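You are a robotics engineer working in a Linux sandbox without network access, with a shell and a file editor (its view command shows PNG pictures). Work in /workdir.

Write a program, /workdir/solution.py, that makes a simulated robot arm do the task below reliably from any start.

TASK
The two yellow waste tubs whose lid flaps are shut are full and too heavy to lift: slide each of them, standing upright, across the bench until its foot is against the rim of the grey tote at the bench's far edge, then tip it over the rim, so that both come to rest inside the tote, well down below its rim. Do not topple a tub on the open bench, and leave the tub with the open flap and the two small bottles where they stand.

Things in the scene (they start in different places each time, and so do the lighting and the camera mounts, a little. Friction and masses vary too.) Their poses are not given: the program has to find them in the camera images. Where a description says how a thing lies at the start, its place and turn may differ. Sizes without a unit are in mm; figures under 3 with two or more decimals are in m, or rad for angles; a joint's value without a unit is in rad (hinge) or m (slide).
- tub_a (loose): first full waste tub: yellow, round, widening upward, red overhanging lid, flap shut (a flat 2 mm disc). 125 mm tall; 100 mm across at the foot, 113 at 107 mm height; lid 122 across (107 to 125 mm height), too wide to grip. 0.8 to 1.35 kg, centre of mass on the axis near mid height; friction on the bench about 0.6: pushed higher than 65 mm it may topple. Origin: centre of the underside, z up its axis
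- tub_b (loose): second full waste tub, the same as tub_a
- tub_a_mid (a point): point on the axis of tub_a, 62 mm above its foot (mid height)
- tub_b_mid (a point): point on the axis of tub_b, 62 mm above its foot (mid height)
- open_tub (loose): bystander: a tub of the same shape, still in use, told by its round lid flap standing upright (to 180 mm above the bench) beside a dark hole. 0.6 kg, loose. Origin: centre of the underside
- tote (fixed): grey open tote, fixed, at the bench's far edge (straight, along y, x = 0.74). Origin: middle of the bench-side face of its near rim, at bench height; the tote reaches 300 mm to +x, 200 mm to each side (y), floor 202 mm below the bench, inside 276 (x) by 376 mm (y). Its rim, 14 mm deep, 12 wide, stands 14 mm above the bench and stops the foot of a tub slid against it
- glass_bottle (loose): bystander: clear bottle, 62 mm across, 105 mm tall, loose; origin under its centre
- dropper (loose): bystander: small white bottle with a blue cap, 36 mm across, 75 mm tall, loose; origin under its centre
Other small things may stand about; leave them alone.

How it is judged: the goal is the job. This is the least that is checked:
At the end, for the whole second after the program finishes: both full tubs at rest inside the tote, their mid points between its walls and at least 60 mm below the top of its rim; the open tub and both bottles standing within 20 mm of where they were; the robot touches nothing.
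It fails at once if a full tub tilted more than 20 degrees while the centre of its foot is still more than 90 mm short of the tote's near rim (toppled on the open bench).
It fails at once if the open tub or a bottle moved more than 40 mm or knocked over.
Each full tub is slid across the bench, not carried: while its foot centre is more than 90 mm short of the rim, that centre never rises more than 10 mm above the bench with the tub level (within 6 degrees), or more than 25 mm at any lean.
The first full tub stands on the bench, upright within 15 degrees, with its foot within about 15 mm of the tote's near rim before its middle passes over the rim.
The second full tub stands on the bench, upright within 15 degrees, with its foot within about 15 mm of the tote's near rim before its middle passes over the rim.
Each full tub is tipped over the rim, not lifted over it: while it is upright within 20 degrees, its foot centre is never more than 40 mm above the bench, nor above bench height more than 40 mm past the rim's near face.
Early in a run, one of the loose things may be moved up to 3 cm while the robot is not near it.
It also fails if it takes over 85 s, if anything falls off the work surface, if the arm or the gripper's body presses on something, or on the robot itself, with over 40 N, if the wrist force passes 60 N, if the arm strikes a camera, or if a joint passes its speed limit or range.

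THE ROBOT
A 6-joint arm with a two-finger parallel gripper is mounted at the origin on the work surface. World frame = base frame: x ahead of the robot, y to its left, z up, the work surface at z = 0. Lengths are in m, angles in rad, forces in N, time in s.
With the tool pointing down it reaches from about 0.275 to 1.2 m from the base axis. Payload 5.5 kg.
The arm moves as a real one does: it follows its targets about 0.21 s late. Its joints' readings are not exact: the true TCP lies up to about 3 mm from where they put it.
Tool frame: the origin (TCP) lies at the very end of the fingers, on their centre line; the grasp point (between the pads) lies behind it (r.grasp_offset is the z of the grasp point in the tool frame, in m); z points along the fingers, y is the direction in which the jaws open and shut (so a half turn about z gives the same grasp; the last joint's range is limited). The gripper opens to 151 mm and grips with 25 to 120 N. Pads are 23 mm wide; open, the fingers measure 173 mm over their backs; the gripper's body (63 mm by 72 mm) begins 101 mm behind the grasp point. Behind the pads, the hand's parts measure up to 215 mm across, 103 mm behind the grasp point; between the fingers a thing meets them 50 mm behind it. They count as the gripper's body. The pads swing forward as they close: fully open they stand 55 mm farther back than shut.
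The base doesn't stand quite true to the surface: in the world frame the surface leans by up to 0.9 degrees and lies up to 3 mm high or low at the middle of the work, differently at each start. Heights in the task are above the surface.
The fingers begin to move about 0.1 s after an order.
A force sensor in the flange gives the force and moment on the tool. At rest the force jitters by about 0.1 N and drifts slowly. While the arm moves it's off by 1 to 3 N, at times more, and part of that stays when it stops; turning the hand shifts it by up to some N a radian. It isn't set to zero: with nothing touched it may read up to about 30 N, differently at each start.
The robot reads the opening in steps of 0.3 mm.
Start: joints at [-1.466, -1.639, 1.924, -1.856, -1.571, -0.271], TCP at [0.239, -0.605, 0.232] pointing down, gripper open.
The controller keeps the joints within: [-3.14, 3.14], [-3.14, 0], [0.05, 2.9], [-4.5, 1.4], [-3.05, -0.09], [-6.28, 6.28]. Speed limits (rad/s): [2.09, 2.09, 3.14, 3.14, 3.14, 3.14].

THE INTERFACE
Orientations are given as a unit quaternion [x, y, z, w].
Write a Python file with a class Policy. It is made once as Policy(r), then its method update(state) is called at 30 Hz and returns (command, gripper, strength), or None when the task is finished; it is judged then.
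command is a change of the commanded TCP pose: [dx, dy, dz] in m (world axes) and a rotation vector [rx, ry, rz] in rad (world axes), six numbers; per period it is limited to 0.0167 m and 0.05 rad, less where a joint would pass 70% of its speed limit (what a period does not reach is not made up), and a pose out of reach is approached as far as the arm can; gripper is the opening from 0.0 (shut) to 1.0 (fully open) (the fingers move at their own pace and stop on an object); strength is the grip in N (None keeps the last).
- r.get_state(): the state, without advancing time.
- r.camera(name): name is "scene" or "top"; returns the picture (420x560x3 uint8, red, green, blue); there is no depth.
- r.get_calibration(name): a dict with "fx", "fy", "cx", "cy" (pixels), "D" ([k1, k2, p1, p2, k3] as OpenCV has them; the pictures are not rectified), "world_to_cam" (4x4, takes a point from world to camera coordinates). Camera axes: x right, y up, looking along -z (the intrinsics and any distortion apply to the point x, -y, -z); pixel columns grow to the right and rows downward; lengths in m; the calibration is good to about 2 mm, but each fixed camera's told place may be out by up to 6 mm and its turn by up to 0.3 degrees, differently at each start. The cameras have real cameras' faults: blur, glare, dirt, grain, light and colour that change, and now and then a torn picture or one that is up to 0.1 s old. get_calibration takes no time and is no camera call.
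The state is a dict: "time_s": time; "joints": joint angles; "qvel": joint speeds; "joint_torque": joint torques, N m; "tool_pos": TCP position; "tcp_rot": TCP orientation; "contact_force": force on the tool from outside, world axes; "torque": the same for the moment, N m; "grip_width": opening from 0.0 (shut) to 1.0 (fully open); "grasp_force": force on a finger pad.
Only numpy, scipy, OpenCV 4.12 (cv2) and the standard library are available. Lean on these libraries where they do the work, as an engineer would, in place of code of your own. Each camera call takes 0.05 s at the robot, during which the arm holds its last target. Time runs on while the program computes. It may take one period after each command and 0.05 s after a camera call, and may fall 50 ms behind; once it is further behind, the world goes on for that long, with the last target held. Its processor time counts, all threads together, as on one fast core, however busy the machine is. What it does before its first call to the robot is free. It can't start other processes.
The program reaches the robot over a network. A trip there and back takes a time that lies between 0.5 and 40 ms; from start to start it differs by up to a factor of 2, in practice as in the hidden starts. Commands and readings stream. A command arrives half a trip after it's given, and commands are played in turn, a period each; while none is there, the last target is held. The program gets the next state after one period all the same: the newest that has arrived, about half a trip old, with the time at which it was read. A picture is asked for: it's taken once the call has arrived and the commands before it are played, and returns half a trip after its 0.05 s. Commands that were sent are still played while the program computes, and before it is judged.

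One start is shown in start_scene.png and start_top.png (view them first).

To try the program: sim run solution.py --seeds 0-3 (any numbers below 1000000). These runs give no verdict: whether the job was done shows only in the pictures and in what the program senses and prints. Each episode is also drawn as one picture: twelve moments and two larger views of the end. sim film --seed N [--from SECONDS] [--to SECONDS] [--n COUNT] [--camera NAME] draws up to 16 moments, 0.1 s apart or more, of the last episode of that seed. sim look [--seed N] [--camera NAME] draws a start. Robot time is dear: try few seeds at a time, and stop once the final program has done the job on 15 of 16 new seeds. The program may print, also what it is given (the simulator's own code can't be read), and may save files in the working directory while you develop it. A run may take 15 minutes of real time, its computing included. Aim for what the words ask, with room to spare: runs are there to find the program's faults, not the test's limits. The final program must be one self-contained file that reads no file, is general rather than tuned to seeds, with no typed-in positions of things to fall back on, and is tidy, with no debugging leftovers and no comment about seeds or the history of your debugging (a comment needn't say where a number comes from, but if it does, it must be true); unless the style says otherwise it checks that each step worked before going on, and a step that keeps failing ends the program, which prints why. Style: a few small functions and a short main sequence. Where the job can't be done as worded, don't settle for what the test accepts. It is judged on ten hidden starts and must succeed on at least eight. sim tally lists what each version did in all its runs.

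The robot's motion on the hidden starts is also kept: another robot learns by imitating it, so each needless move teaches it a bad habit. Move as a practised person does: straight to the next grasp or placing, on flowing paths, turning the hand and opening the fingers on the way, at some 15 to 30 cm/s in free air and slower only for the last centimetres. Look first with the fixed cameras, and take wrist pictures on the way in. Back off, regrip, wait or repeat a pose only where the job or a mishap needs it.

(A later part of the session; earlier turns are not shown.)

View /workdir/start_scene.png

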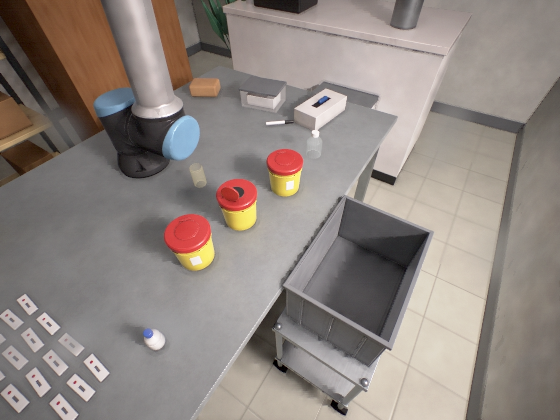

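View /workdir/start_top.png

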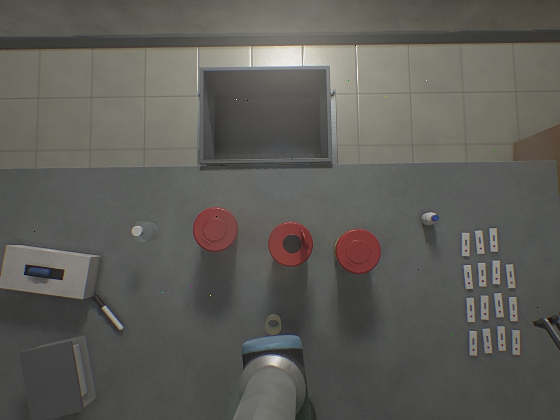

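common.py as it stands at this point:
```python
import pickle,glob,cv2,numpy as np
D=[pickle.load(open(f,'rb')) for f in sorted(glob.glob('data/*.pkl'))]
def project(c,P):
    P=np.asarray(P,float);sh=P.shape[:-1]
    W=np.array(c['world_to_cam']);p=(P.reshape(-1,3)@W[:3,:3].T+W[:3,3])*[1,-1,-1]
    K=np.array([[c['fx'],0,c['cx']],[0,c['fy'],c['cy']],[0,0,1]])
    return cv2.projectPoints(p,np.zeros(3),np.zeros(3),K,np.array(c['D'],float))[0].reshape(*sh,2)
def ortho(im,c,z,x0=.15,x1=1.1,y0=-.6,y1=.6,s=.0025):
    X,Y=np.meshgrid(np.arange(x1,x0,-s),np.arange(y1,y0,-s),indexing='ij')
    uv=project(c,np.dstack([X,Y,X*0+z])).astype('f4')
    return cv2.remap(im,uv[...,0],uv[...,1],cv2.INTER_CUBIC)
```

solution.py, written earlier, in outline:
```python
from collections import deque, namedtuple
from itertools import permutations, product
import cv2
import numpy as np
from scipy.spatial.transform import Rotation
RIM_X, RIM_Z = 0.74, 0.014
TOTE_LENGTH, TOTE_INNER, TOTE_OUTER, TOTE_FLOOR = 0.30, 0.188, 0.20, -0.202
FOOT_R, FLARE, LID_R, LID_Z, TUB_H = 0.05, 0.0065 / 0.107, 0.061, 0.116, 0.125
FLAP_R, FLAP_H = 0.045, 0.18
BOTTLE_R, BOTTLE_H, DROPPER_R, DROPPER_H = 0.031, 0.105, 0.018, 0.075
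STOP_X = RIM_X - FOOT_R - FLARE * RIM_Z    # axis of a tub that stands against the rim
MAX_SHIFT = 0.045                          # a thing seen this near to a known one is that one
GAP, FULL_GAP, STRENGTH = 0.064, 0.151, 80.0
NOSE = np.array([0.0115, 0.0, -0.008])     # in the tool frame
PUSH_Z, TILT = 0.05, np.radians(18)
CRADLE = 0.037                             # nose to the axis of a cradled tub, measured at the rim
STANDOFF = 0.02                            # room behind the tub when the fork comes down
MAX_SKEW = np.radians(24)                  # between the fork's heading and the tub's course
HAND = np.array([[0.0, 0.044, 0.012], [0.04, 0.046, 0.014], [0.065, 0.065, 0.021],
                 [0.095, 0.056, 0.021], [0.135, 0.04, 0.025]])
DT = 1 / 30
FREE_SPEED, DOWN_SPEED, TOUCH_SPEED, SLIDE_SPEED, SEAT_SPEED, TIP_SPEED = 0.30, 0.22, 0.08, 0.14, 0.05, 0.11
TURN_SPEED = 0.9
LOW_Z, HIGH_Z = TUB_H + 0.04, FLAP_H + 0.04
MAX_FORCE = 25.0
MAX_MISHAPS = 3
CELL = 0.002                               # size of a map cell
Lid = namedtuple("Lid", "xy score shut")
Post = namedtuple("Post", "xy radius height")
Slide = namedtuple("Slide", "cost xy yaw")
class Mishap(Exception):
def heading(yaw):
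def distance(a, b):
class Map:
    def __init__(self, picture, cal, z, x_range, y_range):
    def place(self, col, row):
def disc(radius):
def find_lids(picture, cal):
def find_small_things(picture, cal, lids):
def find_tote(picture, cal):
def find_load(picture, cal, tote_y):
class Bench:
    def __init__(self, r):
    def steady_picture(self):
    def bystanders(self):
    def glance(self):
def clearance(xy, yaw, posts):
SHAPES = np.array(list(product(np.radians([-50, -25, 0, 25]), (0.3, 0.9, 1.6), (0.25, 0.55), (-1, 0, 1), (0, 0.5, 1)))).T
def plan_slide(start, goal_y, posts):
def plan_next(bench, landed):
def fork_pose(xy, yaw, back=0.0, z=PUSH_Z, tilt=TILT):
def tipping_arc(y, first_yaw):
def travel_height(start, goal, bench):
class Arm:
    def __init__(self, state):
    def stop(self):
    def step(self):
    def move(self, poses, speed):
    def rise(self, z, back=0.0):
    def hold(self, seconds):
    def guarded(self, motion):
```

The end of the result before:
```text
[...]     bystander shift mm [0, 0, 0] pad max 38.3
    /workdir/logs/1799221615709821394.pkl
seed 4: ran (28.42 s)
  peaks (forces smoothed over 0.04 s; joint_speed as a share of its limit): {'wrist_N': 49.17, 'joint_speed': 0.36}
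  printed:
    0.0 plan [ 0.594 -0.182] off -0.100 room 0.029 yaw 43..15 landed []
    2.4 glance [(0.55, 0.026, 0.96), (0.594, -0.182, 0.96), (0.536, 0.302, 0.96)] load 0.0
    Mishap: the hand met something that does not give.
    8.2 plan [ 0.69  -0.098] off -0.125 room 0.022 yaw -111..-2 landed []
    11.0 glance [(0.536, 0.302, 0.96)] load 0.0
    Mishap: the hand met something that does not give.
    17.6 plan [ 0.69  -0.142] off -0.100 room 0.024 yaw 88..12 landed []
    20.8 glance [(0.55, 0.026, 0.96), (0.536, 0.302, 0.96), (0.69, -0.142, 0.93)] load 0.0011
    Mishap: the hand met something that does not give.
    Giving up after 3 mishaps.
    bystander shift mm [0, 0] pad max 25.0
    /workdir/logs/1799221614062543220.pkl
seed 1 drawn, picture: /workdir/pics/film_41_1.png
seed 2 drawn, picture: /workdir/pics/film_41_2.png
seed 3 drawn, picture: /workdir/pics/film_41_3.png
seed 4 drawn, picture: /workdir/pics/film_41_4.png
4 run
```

```bash
cd /workdir; cat > show.py <<'E'
import pickle,sys,numpy as np
from scipy.spatial.transform import Rotation as Ro
L=pickle.load(open(sys.argv[1],'rb'));a,b,n=float(sys.argv[2]),float(sys.argv[3]),int(sys.argv[4])
S=[x for x in L['st'] if a<x[0]['time_s']<b];f0=S[0][0]['contact_force']
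for st,c in S[::n]:
  print('%.2f'%st['time_s'],(c*1000).round(1),(st['tool_pos']*1000).round(1),round(Ro.from_quat(st['tcp_rot']).as_euler('ZYX',degrees=True)[0]),(st['contact_force']-f0).round(1),round(st['grasp_force'],1))
E
python3 show.py logs/1799221614062543220.pkl 2.8 5.2 2;echo;  python3 show.py logs/1799221615709821394.pkl 3 10 2
```

```text
Traceback (most recent call last):
  File "/workdir/show.py", line 3, in <module>
    L=pickle.load(open(sys.argv[1],'rb'));a,b,n=float(sys.argv[2]),float(sys.argv[3]),int(sys.argv[4])
ModuleNotFoundError: No module named 'program'
Traceback (most recent call last):
  File "/workdir/show.py", line 3, in <module>
    L=pickle.load(open(sys.argv[1],'rb'));a,b,n=float(sys.argv[2]),float(sys.argv[3]),int(sys.argv[4])
ModuleNotFoundError: No module named 'program'
```

```bash
cd /workdir; sed -i '2a import solution;sys.modules["program"]=solution' show.py
python3 show.py logs/1799221614062543220.pkl 2.8 5.2 2;echo;  python3 show.py logs/1799221615709821394.pkl 3 10 2
```

```text
2.83 [ 535.2 -238.6  101.7] [ 524.1 -251.7  141.1] 42 [0. 0. 0.] 0.0
2.90 [ 537.7 -236.3   87.3] [ 528.2 -247.4  130.4] 43 [-0.8  0.2  0.8] 0.0
2.97 [ 540.3 -233.7   73. ] [ 531.5 -243.9  118. ] 43 [-1.4  1.7 -0.3] 0.0
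3.03 [ 543.2 -231.    59.8] [ 534.4 -240.8  104.7] 44 [-1.6 -0.4 -1.4] 0.0
3.10 [ 546.2 -228.    49.8] [ 537.2 -238.    91. ] 44 [-2.  -0.7 -1.1] 0.0
3.17 [ 549.6 -224.8   43. ] [ 540.  -235.2   77.8] 44 [-0.8 -1.3 -0.6] 0.0
3.23 [ 553.1 -221.4   39.4] [ 542.7 -232.2   65.9] 44 [-1.  -0.8 -2.4] 0.0
3.30 [ 557.3 -217.3   38.8] [ 545.7 -229.    56.3] 44 [-0.9 -0.9 -1.3] 0.0
3.37 [ 562.1 -212.6   38.8] [ 548.9 -225.7   49.3] 44 [-0.9 -0.4 -1.6] 0.0
3.43 [ 567.4 -207.1   38.8] [ 552.5 -222.    44.7] 44 [-0.7 -1.6 -1.9] 0.0
3.50 [ 573.3 -200.8   38.8] [ 556.7 -218.    42.2] 44 [-6.9 -5.   1.5] 3.2
3.57 [ 579.4 -193.9   38.8] [ 561.6 -213.8   41. ] 44 [-2.6 -4.8  2.2] 1.7
3.63 [ 585.4 -186.7   38.8] [ 566.8 -208.6   40.2] 43 [-3.2 -4.1  1.3] 1.9
3.70 [ 591.2 -179.4   38.8] [ 572.2 -202.5   39.6] 43 [-5.1 -4.4  2.9] 2.2
3.77 [ 596.9 -171.9   38.8] [ 578.  -196.1   39.4] 42 [-4.6 -3.6  3.6] 2.2
3.83 [ 602.3 -164.2   38.8] [ 583.8 -189.3   39.3] 41 [-4.5 -4.3  3.7] 2.2
3.90 [ 607.6 -156.4   38.8] [ 589.6 -182.2   39.2] 40 [-5.4 -4.1  2.4] 2.2
3.97 [ 612.8 -148.4   38.8] [ 595.2 -174.9   39.1] 38 [-4.7 -5.1  2.6] 2.2
4.03 [ 617.7 -140.5   38.8] [ 600.7 -167.3   39. ] 36 [-4.7 -4.5  2. ] 2.1
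4.10 [ 622.3 -132.8   38.8] [ 606.  -159.6   39. ] 34 [-4.8 -4.6  2.2] 2.1
4.17 [ 626.5 -125.8   38.8] [ 611.1 -151.8   38.9] 31 [-5.7 -6.1  3.4] 2.1
4.23 [ 630.  -120.1   38.8] [ 616.  -144.    38.8] 29 [-4.6 -4.7  2.5] 2.1
4.30 [ 633.1 -115.7   38.8] [ 620.5 -136.6   38.8] 26 [-4.7 -4.4  1.3] 2.0
4.37 [ 636.  -112.8   38.8] [ 624.6 -129.9   38.8] 23 [-5.5 -3.3  1.7] 2.0
4.43 [ 638.7 -111.3   38.8] [ 628.2 -124.1   38.8] 21 [-5.1 -4.2  2. ] 1.9
4.50 [ 641.6 -110.5   39.8] [ 631.5 -119.5   38.8] 19 [-5.7 -3.1  1.3] 1.9
4.57 [ 644.5 -110.2   42.3] [ 634.5 -116.1   38.8] 18 [-6.2 -2.2 -0. ] 1.9
4.63 [ 647.5 -110.1   46.2] [ 637.3 -113.6   39.2] 17 [-4.8 -2.5 -3.6] 1.6
4.70 [ 650.5 -109.9   51.6] [ 640.  -112.    40.3] 16 [-5.5 -2.3 -5.2] 1.6
4.77 [ 653.7 -109.4   58. ] [ 642.8 -111.    42.6] 16 [-5.3 -2.9 -4.8] 1.6
4.83 [ 657.2 -108.6   64.4] [ 645.8 -110.4   46.2] 16 [-6.3 -1.9 -4.9] 2.4
4.90 [ 661.2 -107.5   70.4] [ 648.6 -109.8   50.6] 15 [-13.7  -1.   -2.2] 5.1
4.97 [ 665.5 -106.3   76.1] [ 651.5 -108.9   55.7] 14 [-20.7   0.6   1.7] 8.1
5.03 [ 670.3 -105.    81.5] [ 654.9 -108.    61.2] 13 [-25.1   2.1   6.3] 10.8
5.10 [ 664.4 -106.    74.3] [ 658.7 -106.9   66.9] 12 [-28.2   4.   10.8] 13.1
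5.17 [ 651.6 -108.6   67.5] [ 662.7 -106.    72.1] 11 [-24.8   5.6  16.8] 13.3

3.02 [430.2  25.4  70.3] [421.2  25.8 115.5] -27 [0. 0. 0.] 0.0
3.08 [433.7  23.6  57.8] [424.3  26.2 102.1] -27 [-1.6  0.1 -0.6] 0.0
3.15 [437.6  21.7  48.4] [427.5  25.7  88.3] -27 [-0.7  0.6 -0.2] 0.0
3.22 [441.7  19.5  42.2] [430.8  24.6  75.2] -27 [-0.2 -1.1 -0.5] 0.0
3.28 [446.2  17.3  39.2] [434.1  23.2  63.7] -27 [ 0.8  0.  -1.1] 0.0
3.35 [451.6  14.6  38.8] [437.5  21.6  54.6] -27 [-0.4 -0.3 -1.8] 0.0
3.42 [457.8  11.5  38.8] [441.4  19.7  48.1] -27 [-0.6  0.2 -1. ] 0.0
3.48 [464.8   8.   38.8] [445.8  17.5  44.1] -27 [-0.3  0.5 -0.6] 0.0
3.55 [472.6   4.2  38.8] [450.9  15.1  41.7] -27 [-4.9  6.8  4.3] 2.7
3.62 [4.811e+02 1.000e-01 3.880e+01] [456.9  12.1  40.5] -27 [-3.2  3.   2.4] 1.8
3.68 [489.5  -3.9  38.8] [463.7   8.8  39.9] -27 [-2.3  2.6  2.8] 1.6
3.75 [497.9  -7.9  38.8] [471.    5.1  39.5] -27 [-4.2  1.8  3.3] 1.9
3.82 [506.4 -11.8  38.8] [478.9   1.4  39.4] -27 [-2.6  1.9  3.8] 1.9
3.88 [514.8 -15.8  38.8] [487.   -2.5  39.3] -26 [-3.7  1.9  3.6] 1.9
3.95 [523.3 -19.8  38.8] [495.3  -6.4  39.3] -26 [-3.4  1.9  3.8] 2.0
4.02 [531.7 -23.8  38.8] [503.6 -10.3  39.3] -26 [-2.9  0.9  3.5] 2.0
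4.08 [540.1 -27.9  38.8] [512.  -14.3  39.2] -26 [-4.1  1.7  4.1] 2.0
4.15 [548.4 -32.   38.8] [520.4 -18.3  39.2] -25 [-3.2  1.3  3.2] 2.0
4.22 [556.8 -36.2  38.8] [528.8 -22.3  39.2] -25 [-2.3  1.4  3.8] 2.0
4.28 [565.  -40.6  38.8] [537.2 -26.4  39.2] -24 [-3.4  1.5  4. ] 2.0
4.35 [573.2 -45.1  38.8] [545.6 -30.5  39.2] -24 [-3.8  0.8  3.3] 2.0
4.42 [581.3 -49.7  38.8] [553.9 -34.8  39.2] -23 [-3.6  2.2  4.1] 2.1
4.48 [589.4 -54.5  38.8] [562.2 -39.1  39.2] -23 [-3.7  2.2  4.4] 2.1
4.55 [597.2 -59.6  38.8] [570.4 -43.6  39.1] -22 [-3.7  2.5  4.2] 2.1
4.62 [604.9 -64.9  38.8] [578.5 -48.2  39.1] -21 [-3.7  2.   3.4] 2.0
4.68 [612.4 -70.5  38.8] [586.5 -53.   39.1] -20 [-3.4  1.6  3.9] 2.0
4.75 [619.1 -75.5  38.8] [594.4 -58.   39.1] -19 [-3.2  1.9  3.6] 2.0
4.82 [624.7 -79.6  38.8] [602.1 -63.1  39.1] -18 [-3.8  2.4  3.4] 2.0
4.88 [629.3 -82.7  38.8] [609.3 -68.2  39.1] -17 [-3.3  2.3  3.3] 1.9
4.95 [632.9 -84.8  38.8] [615.8 -72.9  39.1] -17 [-4.   1.7  3.1] 1.9
5.02 [636.  -85.8  38.8] [621.5 -76.9  39.1] -17 [-2.4  1.3  3. ] 1.8
5.08 [639.2 -86.6  38.8] [626.3 -80.2  39. ] -17 [-2.6  0.8  3.6] 1.9
5.15 [642.3 -87.   39.8] [630.5 -82.5  39. ] -17 [-3.1  1.5  3.4] 1.9
5.22 [645.3 -87.1  42.2] [634.2 -84.2  39. ] -18 [-3.5  0.9  2.9] 1.9
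5.28 [648.3 -87.2  46.1] [637.5 -85.3  39.5] -18 [-2.5  0.6 -1.1] 1.6
5.35 [651.3 -87.5  51.5] [640.4 -86.   40.4] -19 [-1.8  0.5 -3.9] 1.3
5.42 [654.4 -88.1  58. ] [643.4 -86.4  42.6] -19 [-2.2  0.4 -3.7] 1.3
5.48 [657.9 -89.1  64.3] [646.4 -86.7  46. ] -19 [-6.6  0.2 -3.7] 3.0
5.55 [661.7 -90.4  70.3] [649.  -87.4  50.4] -18 [-11.8  -1.7  -0.9] 6.0
5.62 [666.  -91.9  76.1] [652.1 -88.3  55.6] -17 [-15.8  -2.7   2.7] 8.3
5.68 [670.7 -93.5  81.4] [655.7 -89.4  61.4] -16 [-18.5  -3.7   6.6] 9.6
5.75 [675.8 -95.1  86.4] [659.8 -90.8  67.4] -15 [-17.8  -4.    8.9] 9.9
5.82 [681.3 -96.7  90.9] [664.3 -92.2  73.2] -13 [-16.3  -4.3   9.5] 9.4
5.88 [687.2 -98.3  95. ] [669.3 -93.7  78.9] -11 [-14.8  -2.2   9.7] 8.1
5.95 [693.4 -99.8  98.6] [674.6 -95.2  84.2] -9 [-9.7 -2.4  8.2] 6.0
6.02 [ 699.9 -100.8  101.6] [680.2 -96.6  88.9] -7 [-6.5 -1.6  4.8] 3.7
6.08 [ 706.7 -101.6  104.2] [686.  -97.9  93.1] -5 [-3.2 -0.9  1.3] 1.5
6.15 [ 713.7 -101.9  106.1] [692.1 -99.1  96.7] -4 [-1.5 -0.8 -0.1] 0.1
6.22 [ 720.9 -102.   107.5] [ 698.4 -100.1   99.8] -2 [-2.1 -0.6 -0.3] 0.0
6.28 [ 728.1 -102.   108.3] [ 705.  -100.9  102.4] -2 [-1.1 -0.3 -0.2] 0.0
6.35 [ 733.1 -102.   111.4] [ 711.8 -101.4  104.7] -1 [-1.3  0.5 -0.9] 0.0
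6.42 [ 734.7 -102.   118.3] [ 718.6 -101.8  106.6] -1 [ 0.5 -0.3  2. ] 0.9
6.48 [ 732.7 -101.2  128.2] [ 724.5 -102.   109.2] 0 [ 0.1 -0.4  0.2] 0.4
6.55 [726.6 -96.6 138.1] [ 728.3 -101.9  113.3] 0 [-0.1 -0.3 -1.7] 0.1
6.62 [717.2 -88.4 147.4] [ 729.7 -101.3  119.5] 0 [ 0.8 -0.8 -0.8] 0.0
6.68 [706.9 -76.3 152.7] [728.1 -98.9 127.4] 0 [ 0.1 -0.9 -1. ] 0.0
6.75 [696.  -60.6 153.9] [723.5 -94.1 135.6] -1 [ 1.2 -1.2  0.3] 0.0
6.82 [684.9 -43.6 154. ] [716.7 -86.1 142.7] -2 [ 0.1 -2.5  0.5] 0.0
6.88 [673.7 -26.7 154. ] [708.1 -74.8 147.5] -3 [-0.2 -1.6 -0.7] 0.0
6.95 [662.6  -9.8 154.1] [698.5 -61.2 150.5] -5 [-0.2 -0.7 -0.5] 0.0
7.02 [651.5   7.2 154.1] [688.2 -46.  152.2] -6 [ 0.8 -1.7  0.4] 0.0
7.08 [640.5  24.1 154.2] [677.6 -30.  153.1] -8 [ 0.7 -0.7 -0.2] 0.0
7.15 [629.4  41.1 154.2] [666.7 -13.5 153.6] -10 [ 1.2 -0.3 -1.8] 0.0
7.22 [618.3  58.  154.3] [655.8   3.2 153.9] -12 [-0.1 -0.7 -1.2] 0.0
7.28 [607.3  74.9 154.3] [644.8  20.  154. ] -14 [ 0.5 -1.  -0.5] 0.0
7.35 [596.2  91.9 154.4] [633.8  36.8 154.1] -16 [-0.5 -0.3 -0.2] 0.0
7.42 [585.2 108.8 154.4] [622.7  53.7 154.2] -17 [-0.1 -0.2 -0.9] 0.0
7.48 [574.2 125.8 154.4] [611.7  70.7 154.2] -19 [ 0.7  0.2 -0.1] 0.0
7.55 [563.2 142.7 154.5] [600.7  87.6 154.2] -21 [ 0.6 -0.9 -1.4] 0.0
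7.62 [552.2 159.6 154.5] [589.7 104.5 154.2] -23 [ 0.1 -0.2 -0.8] 0.0
7.68 [541.2 176.6 154.6] [578.7 121.4 154.3] -25 [-0.9 -1.  -0.5] 0.0
7.75 [530.2 193.5 154.6] [567.7 138.3 154.3] -27 [-0.1 -0.2 -0.4] 0.0
7.82 [519.3 210.4 154.7] [556.7 155.2 154.3] -29 [-0.3 -1.6  0.6] 0.0
7.88 [508.3 227.4 154.7] [545.7 172.1 154.4] -31 [ 0.4 -1.   1. ] 0.0
7.95 [497.4 244.3 154.8] [534.8 189.  154.4] -33 [ 0.  -0.   0.6] 0.0
8.02 [486.4 261.2 154.8] [523.8 205.9 154.5] -35 [-0.1 -1.   0.8] 0.0
8.08 [475.5 278.1 154.9] [512.9 222.8 154.5] -37 [1.6 0.1 0.1] 0.0
8.22 [466.1 292.7 153.1] [492.3 254.4 154.7] -40 [-1.   0.9 -0.6] 0.0
8.28 [459.6 303.1 148.1] [484.4 266.2 154.6] -41 [ 0.4 -0.1  0.7] 0.0
8.35 [455.9 309.4 139.8] [477.  277.7 153.7] -43 [ 1.5 -0.2  1. ] 0.0
8.42 [455.  311.4 128.3] [470.2 288.4 151.1] -44 [ 0.3 -0.5  0.6] 0.0
8.48 [456.7 309.7 114. ] [464.8 297.  146.1] -45 [0.8 0.4 1.4] 0.0
8.55 [458.8 307.4  99.5] [461.3 302.9 138.3] -46 [0.9 0.5 0.9] 0.0
8.62 [461.1 304.9  85.1] [459.7 305.9 127.8] -46 [0.1 0.4 1. ] 0.0
8.68 [463.7 302.2  70.8] [459.7 306.7 115.7] -47 [0.9 0.2 1.1] 0.0
8.75 [463.4 302.6  76.8] [462.3 307.2 104.7] -47 [-1.2  6.3  1.2] 0.0
8.82 [458.8 307.9 101.8] [462.2 305.   90.5] -47 [ 0.2  0.3 -5.6] 0.0
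8.88 [453.1 314.1 119.8] [460.9 304.   85.6] -47 [ 1.  -1.7 -5.3] 0.0
8.95 [449.3 318.1 131.5] [459.5 305.9  91.7] -47 [ 1.9 -1.2 -2.3] 0.0
9.02 [445.2 322.4 147.5] [457.4 309.3 102.7] -47 [ 1.9 -0.5 -1.4] 0.0
9.08 [442.8 325.  166.5] [454.4 313.2 115.1] -47 [ 1.7  0.6 -1.6] 0.0
9.15 [441.  323.8 183.9] [451.  317.1 129.1] -47 [ 1.4 -0.4 -1.6] 0.0
9.22 [438.5 318.  196.9] [448.  320.3 144.8] -47 [ 0.6  0.9 -0.5] 0.0
9.28 [435.4 307.5 205.6] [445.5 321.5 161.1] -47 [0.6 1.2 0.2] 0.0
9.35 [431.8 292.3 210. ] [443.  319.7 176. ] -47 [0.5 1.5 0.6] 0.0
9.42 [427.6 273.2 210.8] [440.2 314.1 188.5] -47 [-0.1  2.2  1.2] 0.0
9.48 [423.4 253.7 211.2] [437.  304.2 197.6] -47 [1.1 0.7 1.7] 0.0
9.55 [419.2 234.3 211.7] [433.5 290.6 203.6] -48 [0.9 0.3 1. ] 0.0
9.62 [415.  214.8 212.2] [429.6 274.5 207.3] -48 [0.6 0.4 0.7] 0.0
9.68 [410.7 195.4 212.6] [425.7 256.8 209.7] -48 [ 0.9 -0.3  0.9] 0.0
9.75 [406.5 175.9 213.1] [421.6 238.2 211.2] -49 [1.9 0.5 0.4] 0.0
9.82 [402.3 156.5 213.6] [417.5 219.3 212.2] -49 [1.4 0.3 0.1] 0.0
9.88 [398.1 137.  214. ] [413.4 200.  213. ] -50 [ 1.8 -0.4  0.3] 0.0
9.95 [393.9 117.6 214.5] [409.2 180.7 213.6] -50 [ 1.4 -0.2  0.1] 0.0
```

```bash
cd /workdir; sim film --seed 3 --from 1.5 --to 9.0 --n 16; sim film --seed 3 --from 8.2 --to 9.3 --n 8 --camera top; python3 show.py logs/1799221615709821394.pkl 8.5 8.95 1
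```

```text
picture: /workdir/pics/part_0_3.png
picture: /workdir/pics/part_1_3.png
8.52 [457.7 308.6 106.8] [462.8 300.3 142.5] -46 [0. 0. 0.] 0.0
8.55 [458.8 307.4  99.5] [461.3 302.9 138.3] -46 [-0.7  0.1 -0.6] 0.0
8.58 [460.  306.2  92.3] [460.2 304.7 133.3] -46 [-0.8  0.1 -0.3] 0.0
8.62 [461.1 304.9  85.1] [459.7 305.9 127.8] -46 [-1.4 -0.  -0.5] 0.0
8.65 [462.4 303.6  77.9] [459.6 306.5 121.9] -47 [-0.7  0.5 -0.2] 0.0
8.68 [463.7 302.2  70.8] [459.7 306.7 115.7] -47 [-0.7 -0.3 -0.5] 0.0
8.72 [465.  300.8  64. ] [460.1 306.6 109.2] -47 [-23.1   2.5  59.1] 38.3
8.75 [463.4 302.6  76.8] [462.3 307.2 104.7] -47 [-2.8  5.9 -0.3] 0.0
8.78 [461.4 304.9  89.5] [462.5 306.2  97.2] -47 [-1.5  0.5 -2.2] 0.0
8.82 [458.8 307.9 101.8] [462.2 305.   90.5] -47 [-1.4 -0.1 -7.1] 0.0
8.85 [455.4 311.6 113.8] [461.6 304.3  86.5] -47 [-1.2 -1.  -7.4] 0.0
8.88 [453.1 314.1 119.8] [460.9 304.   85.6] -47 [-0.6 -2.1 -6.9] 0.0
8.92 [451.2 316.  125.1] [460.2 304.7  87.6] -47 [-0.2 -2.1 -5.8] 0.0
```

View /workdir/pics/part_0_3.png

View /workdir/pics/part_1_3.png

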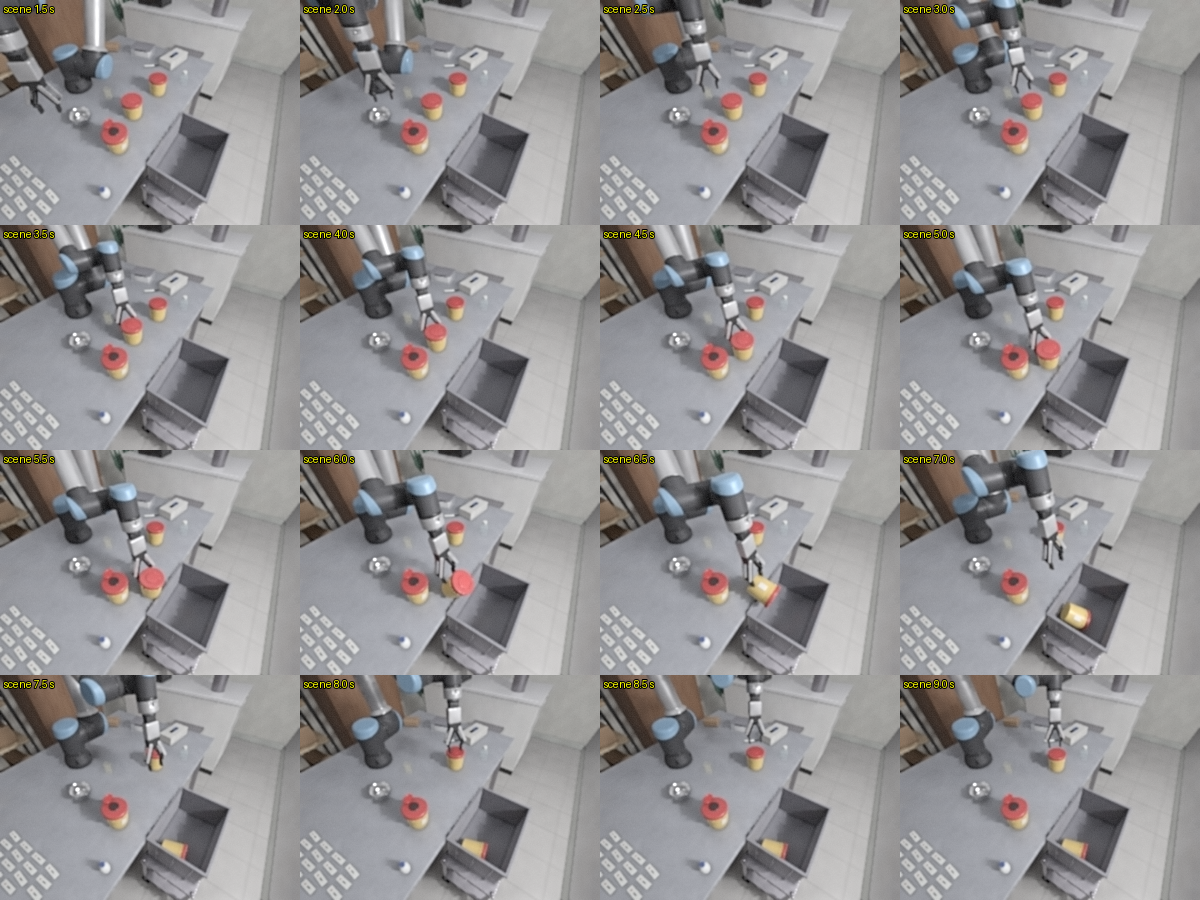

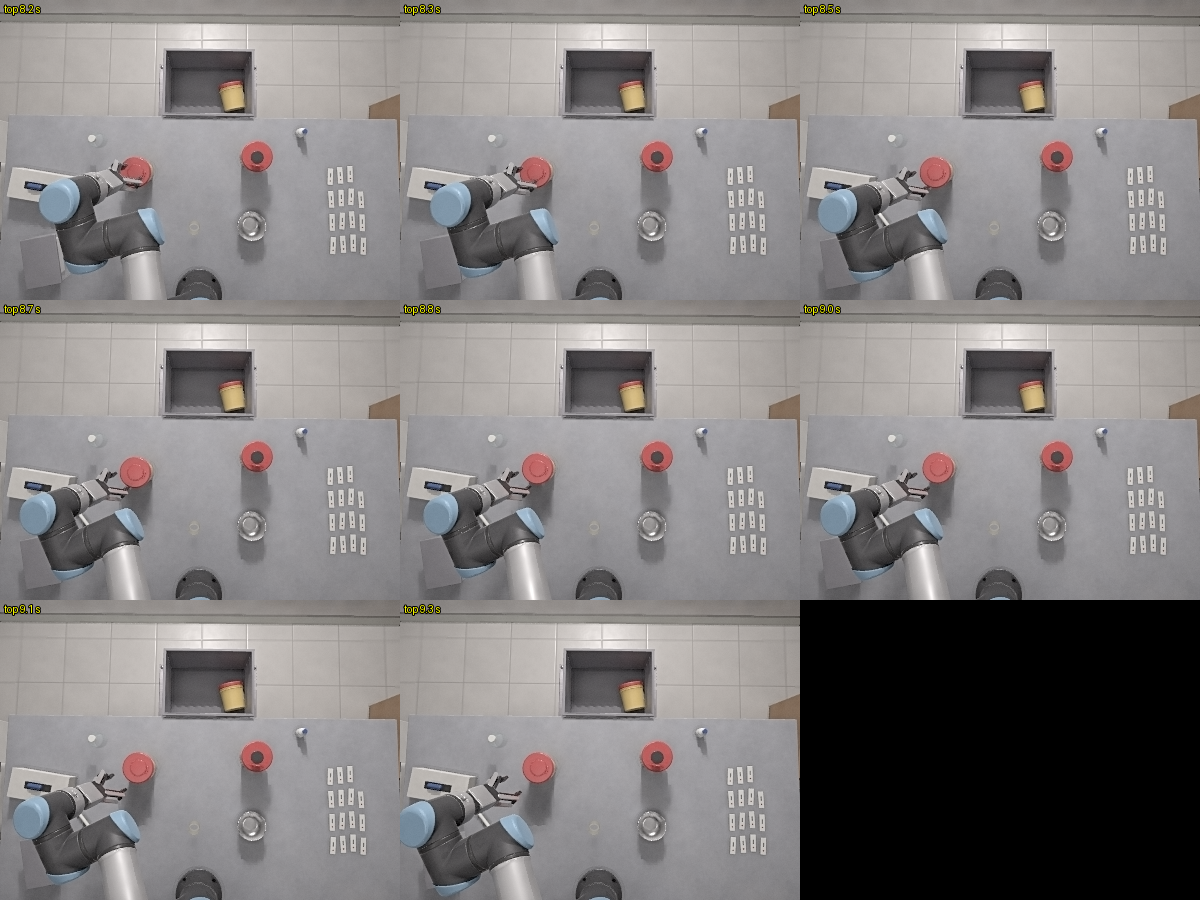

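```bash
cd /workdir; python3 - <<'E'
from common import *
import solution as S
d=D[11];im,c=d['top'][0][0],d['top'][1]
print(S.find_small_things(im,c,S.find_lids(im,c)))
v=S.Map(im,c,.105,(.32,.72),(-.48,.48));w=v.rgb.min(2)
b=cv2.medianBlur(np.clip(w,np.median(w),255).astype('u1'),61).astype('f4')
m=(w-b>np.minimum(.35*b,.35*(255-b)))*255.
cv2.imwrite('m.png',cv2.resize(np.vstack([w,b,m]).astype('u1'),None,fx=2,fy=2))
for d in D:
  im,c=d['top'][0][0],d['top'][1]
  v=S.Map(im,c,.105,(.32,.72),(-.48,.48));w=v.rgb.min(2)
  for p in S.find_small_things(im,c,S.find_lids(im,c)):
    if p.radius>.02 and p.xy[0]>.4:
      r,k=((p.xy-v.place(0,0))/.002).round().astype(int);print(int(w[r,k]),int(np.median(w[max(r-30,0):r+30,k-30:k+30])),end=' | ')
E
```

View /workdir/m.png

```text
[Post(xy=array([0.3244878, 0.472    ]), radius=0.031, height=0.105), Post(xy=array([ 0.58573399, -0.37022135]), radius=0.018, height=0.075), Post(xy=array([0.59763158, 0.43710526]), radius=0.031, height=0.105), Post(xy=array([ 0.69270588, -0.05539496]), radius=0.031, height=0.105)]
174 102 | 192 133 | 171 93 | 200 129 | 173 111 | 193 119 | 178 118 | 190 123 | 236 171 | 212 136 | 148 98 | 206 148 | 208 187 | 208 138 | 140 92 | 195 125 | 184 109 | 182 116 | 187 130 | 232 156 | 165 97 |
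```

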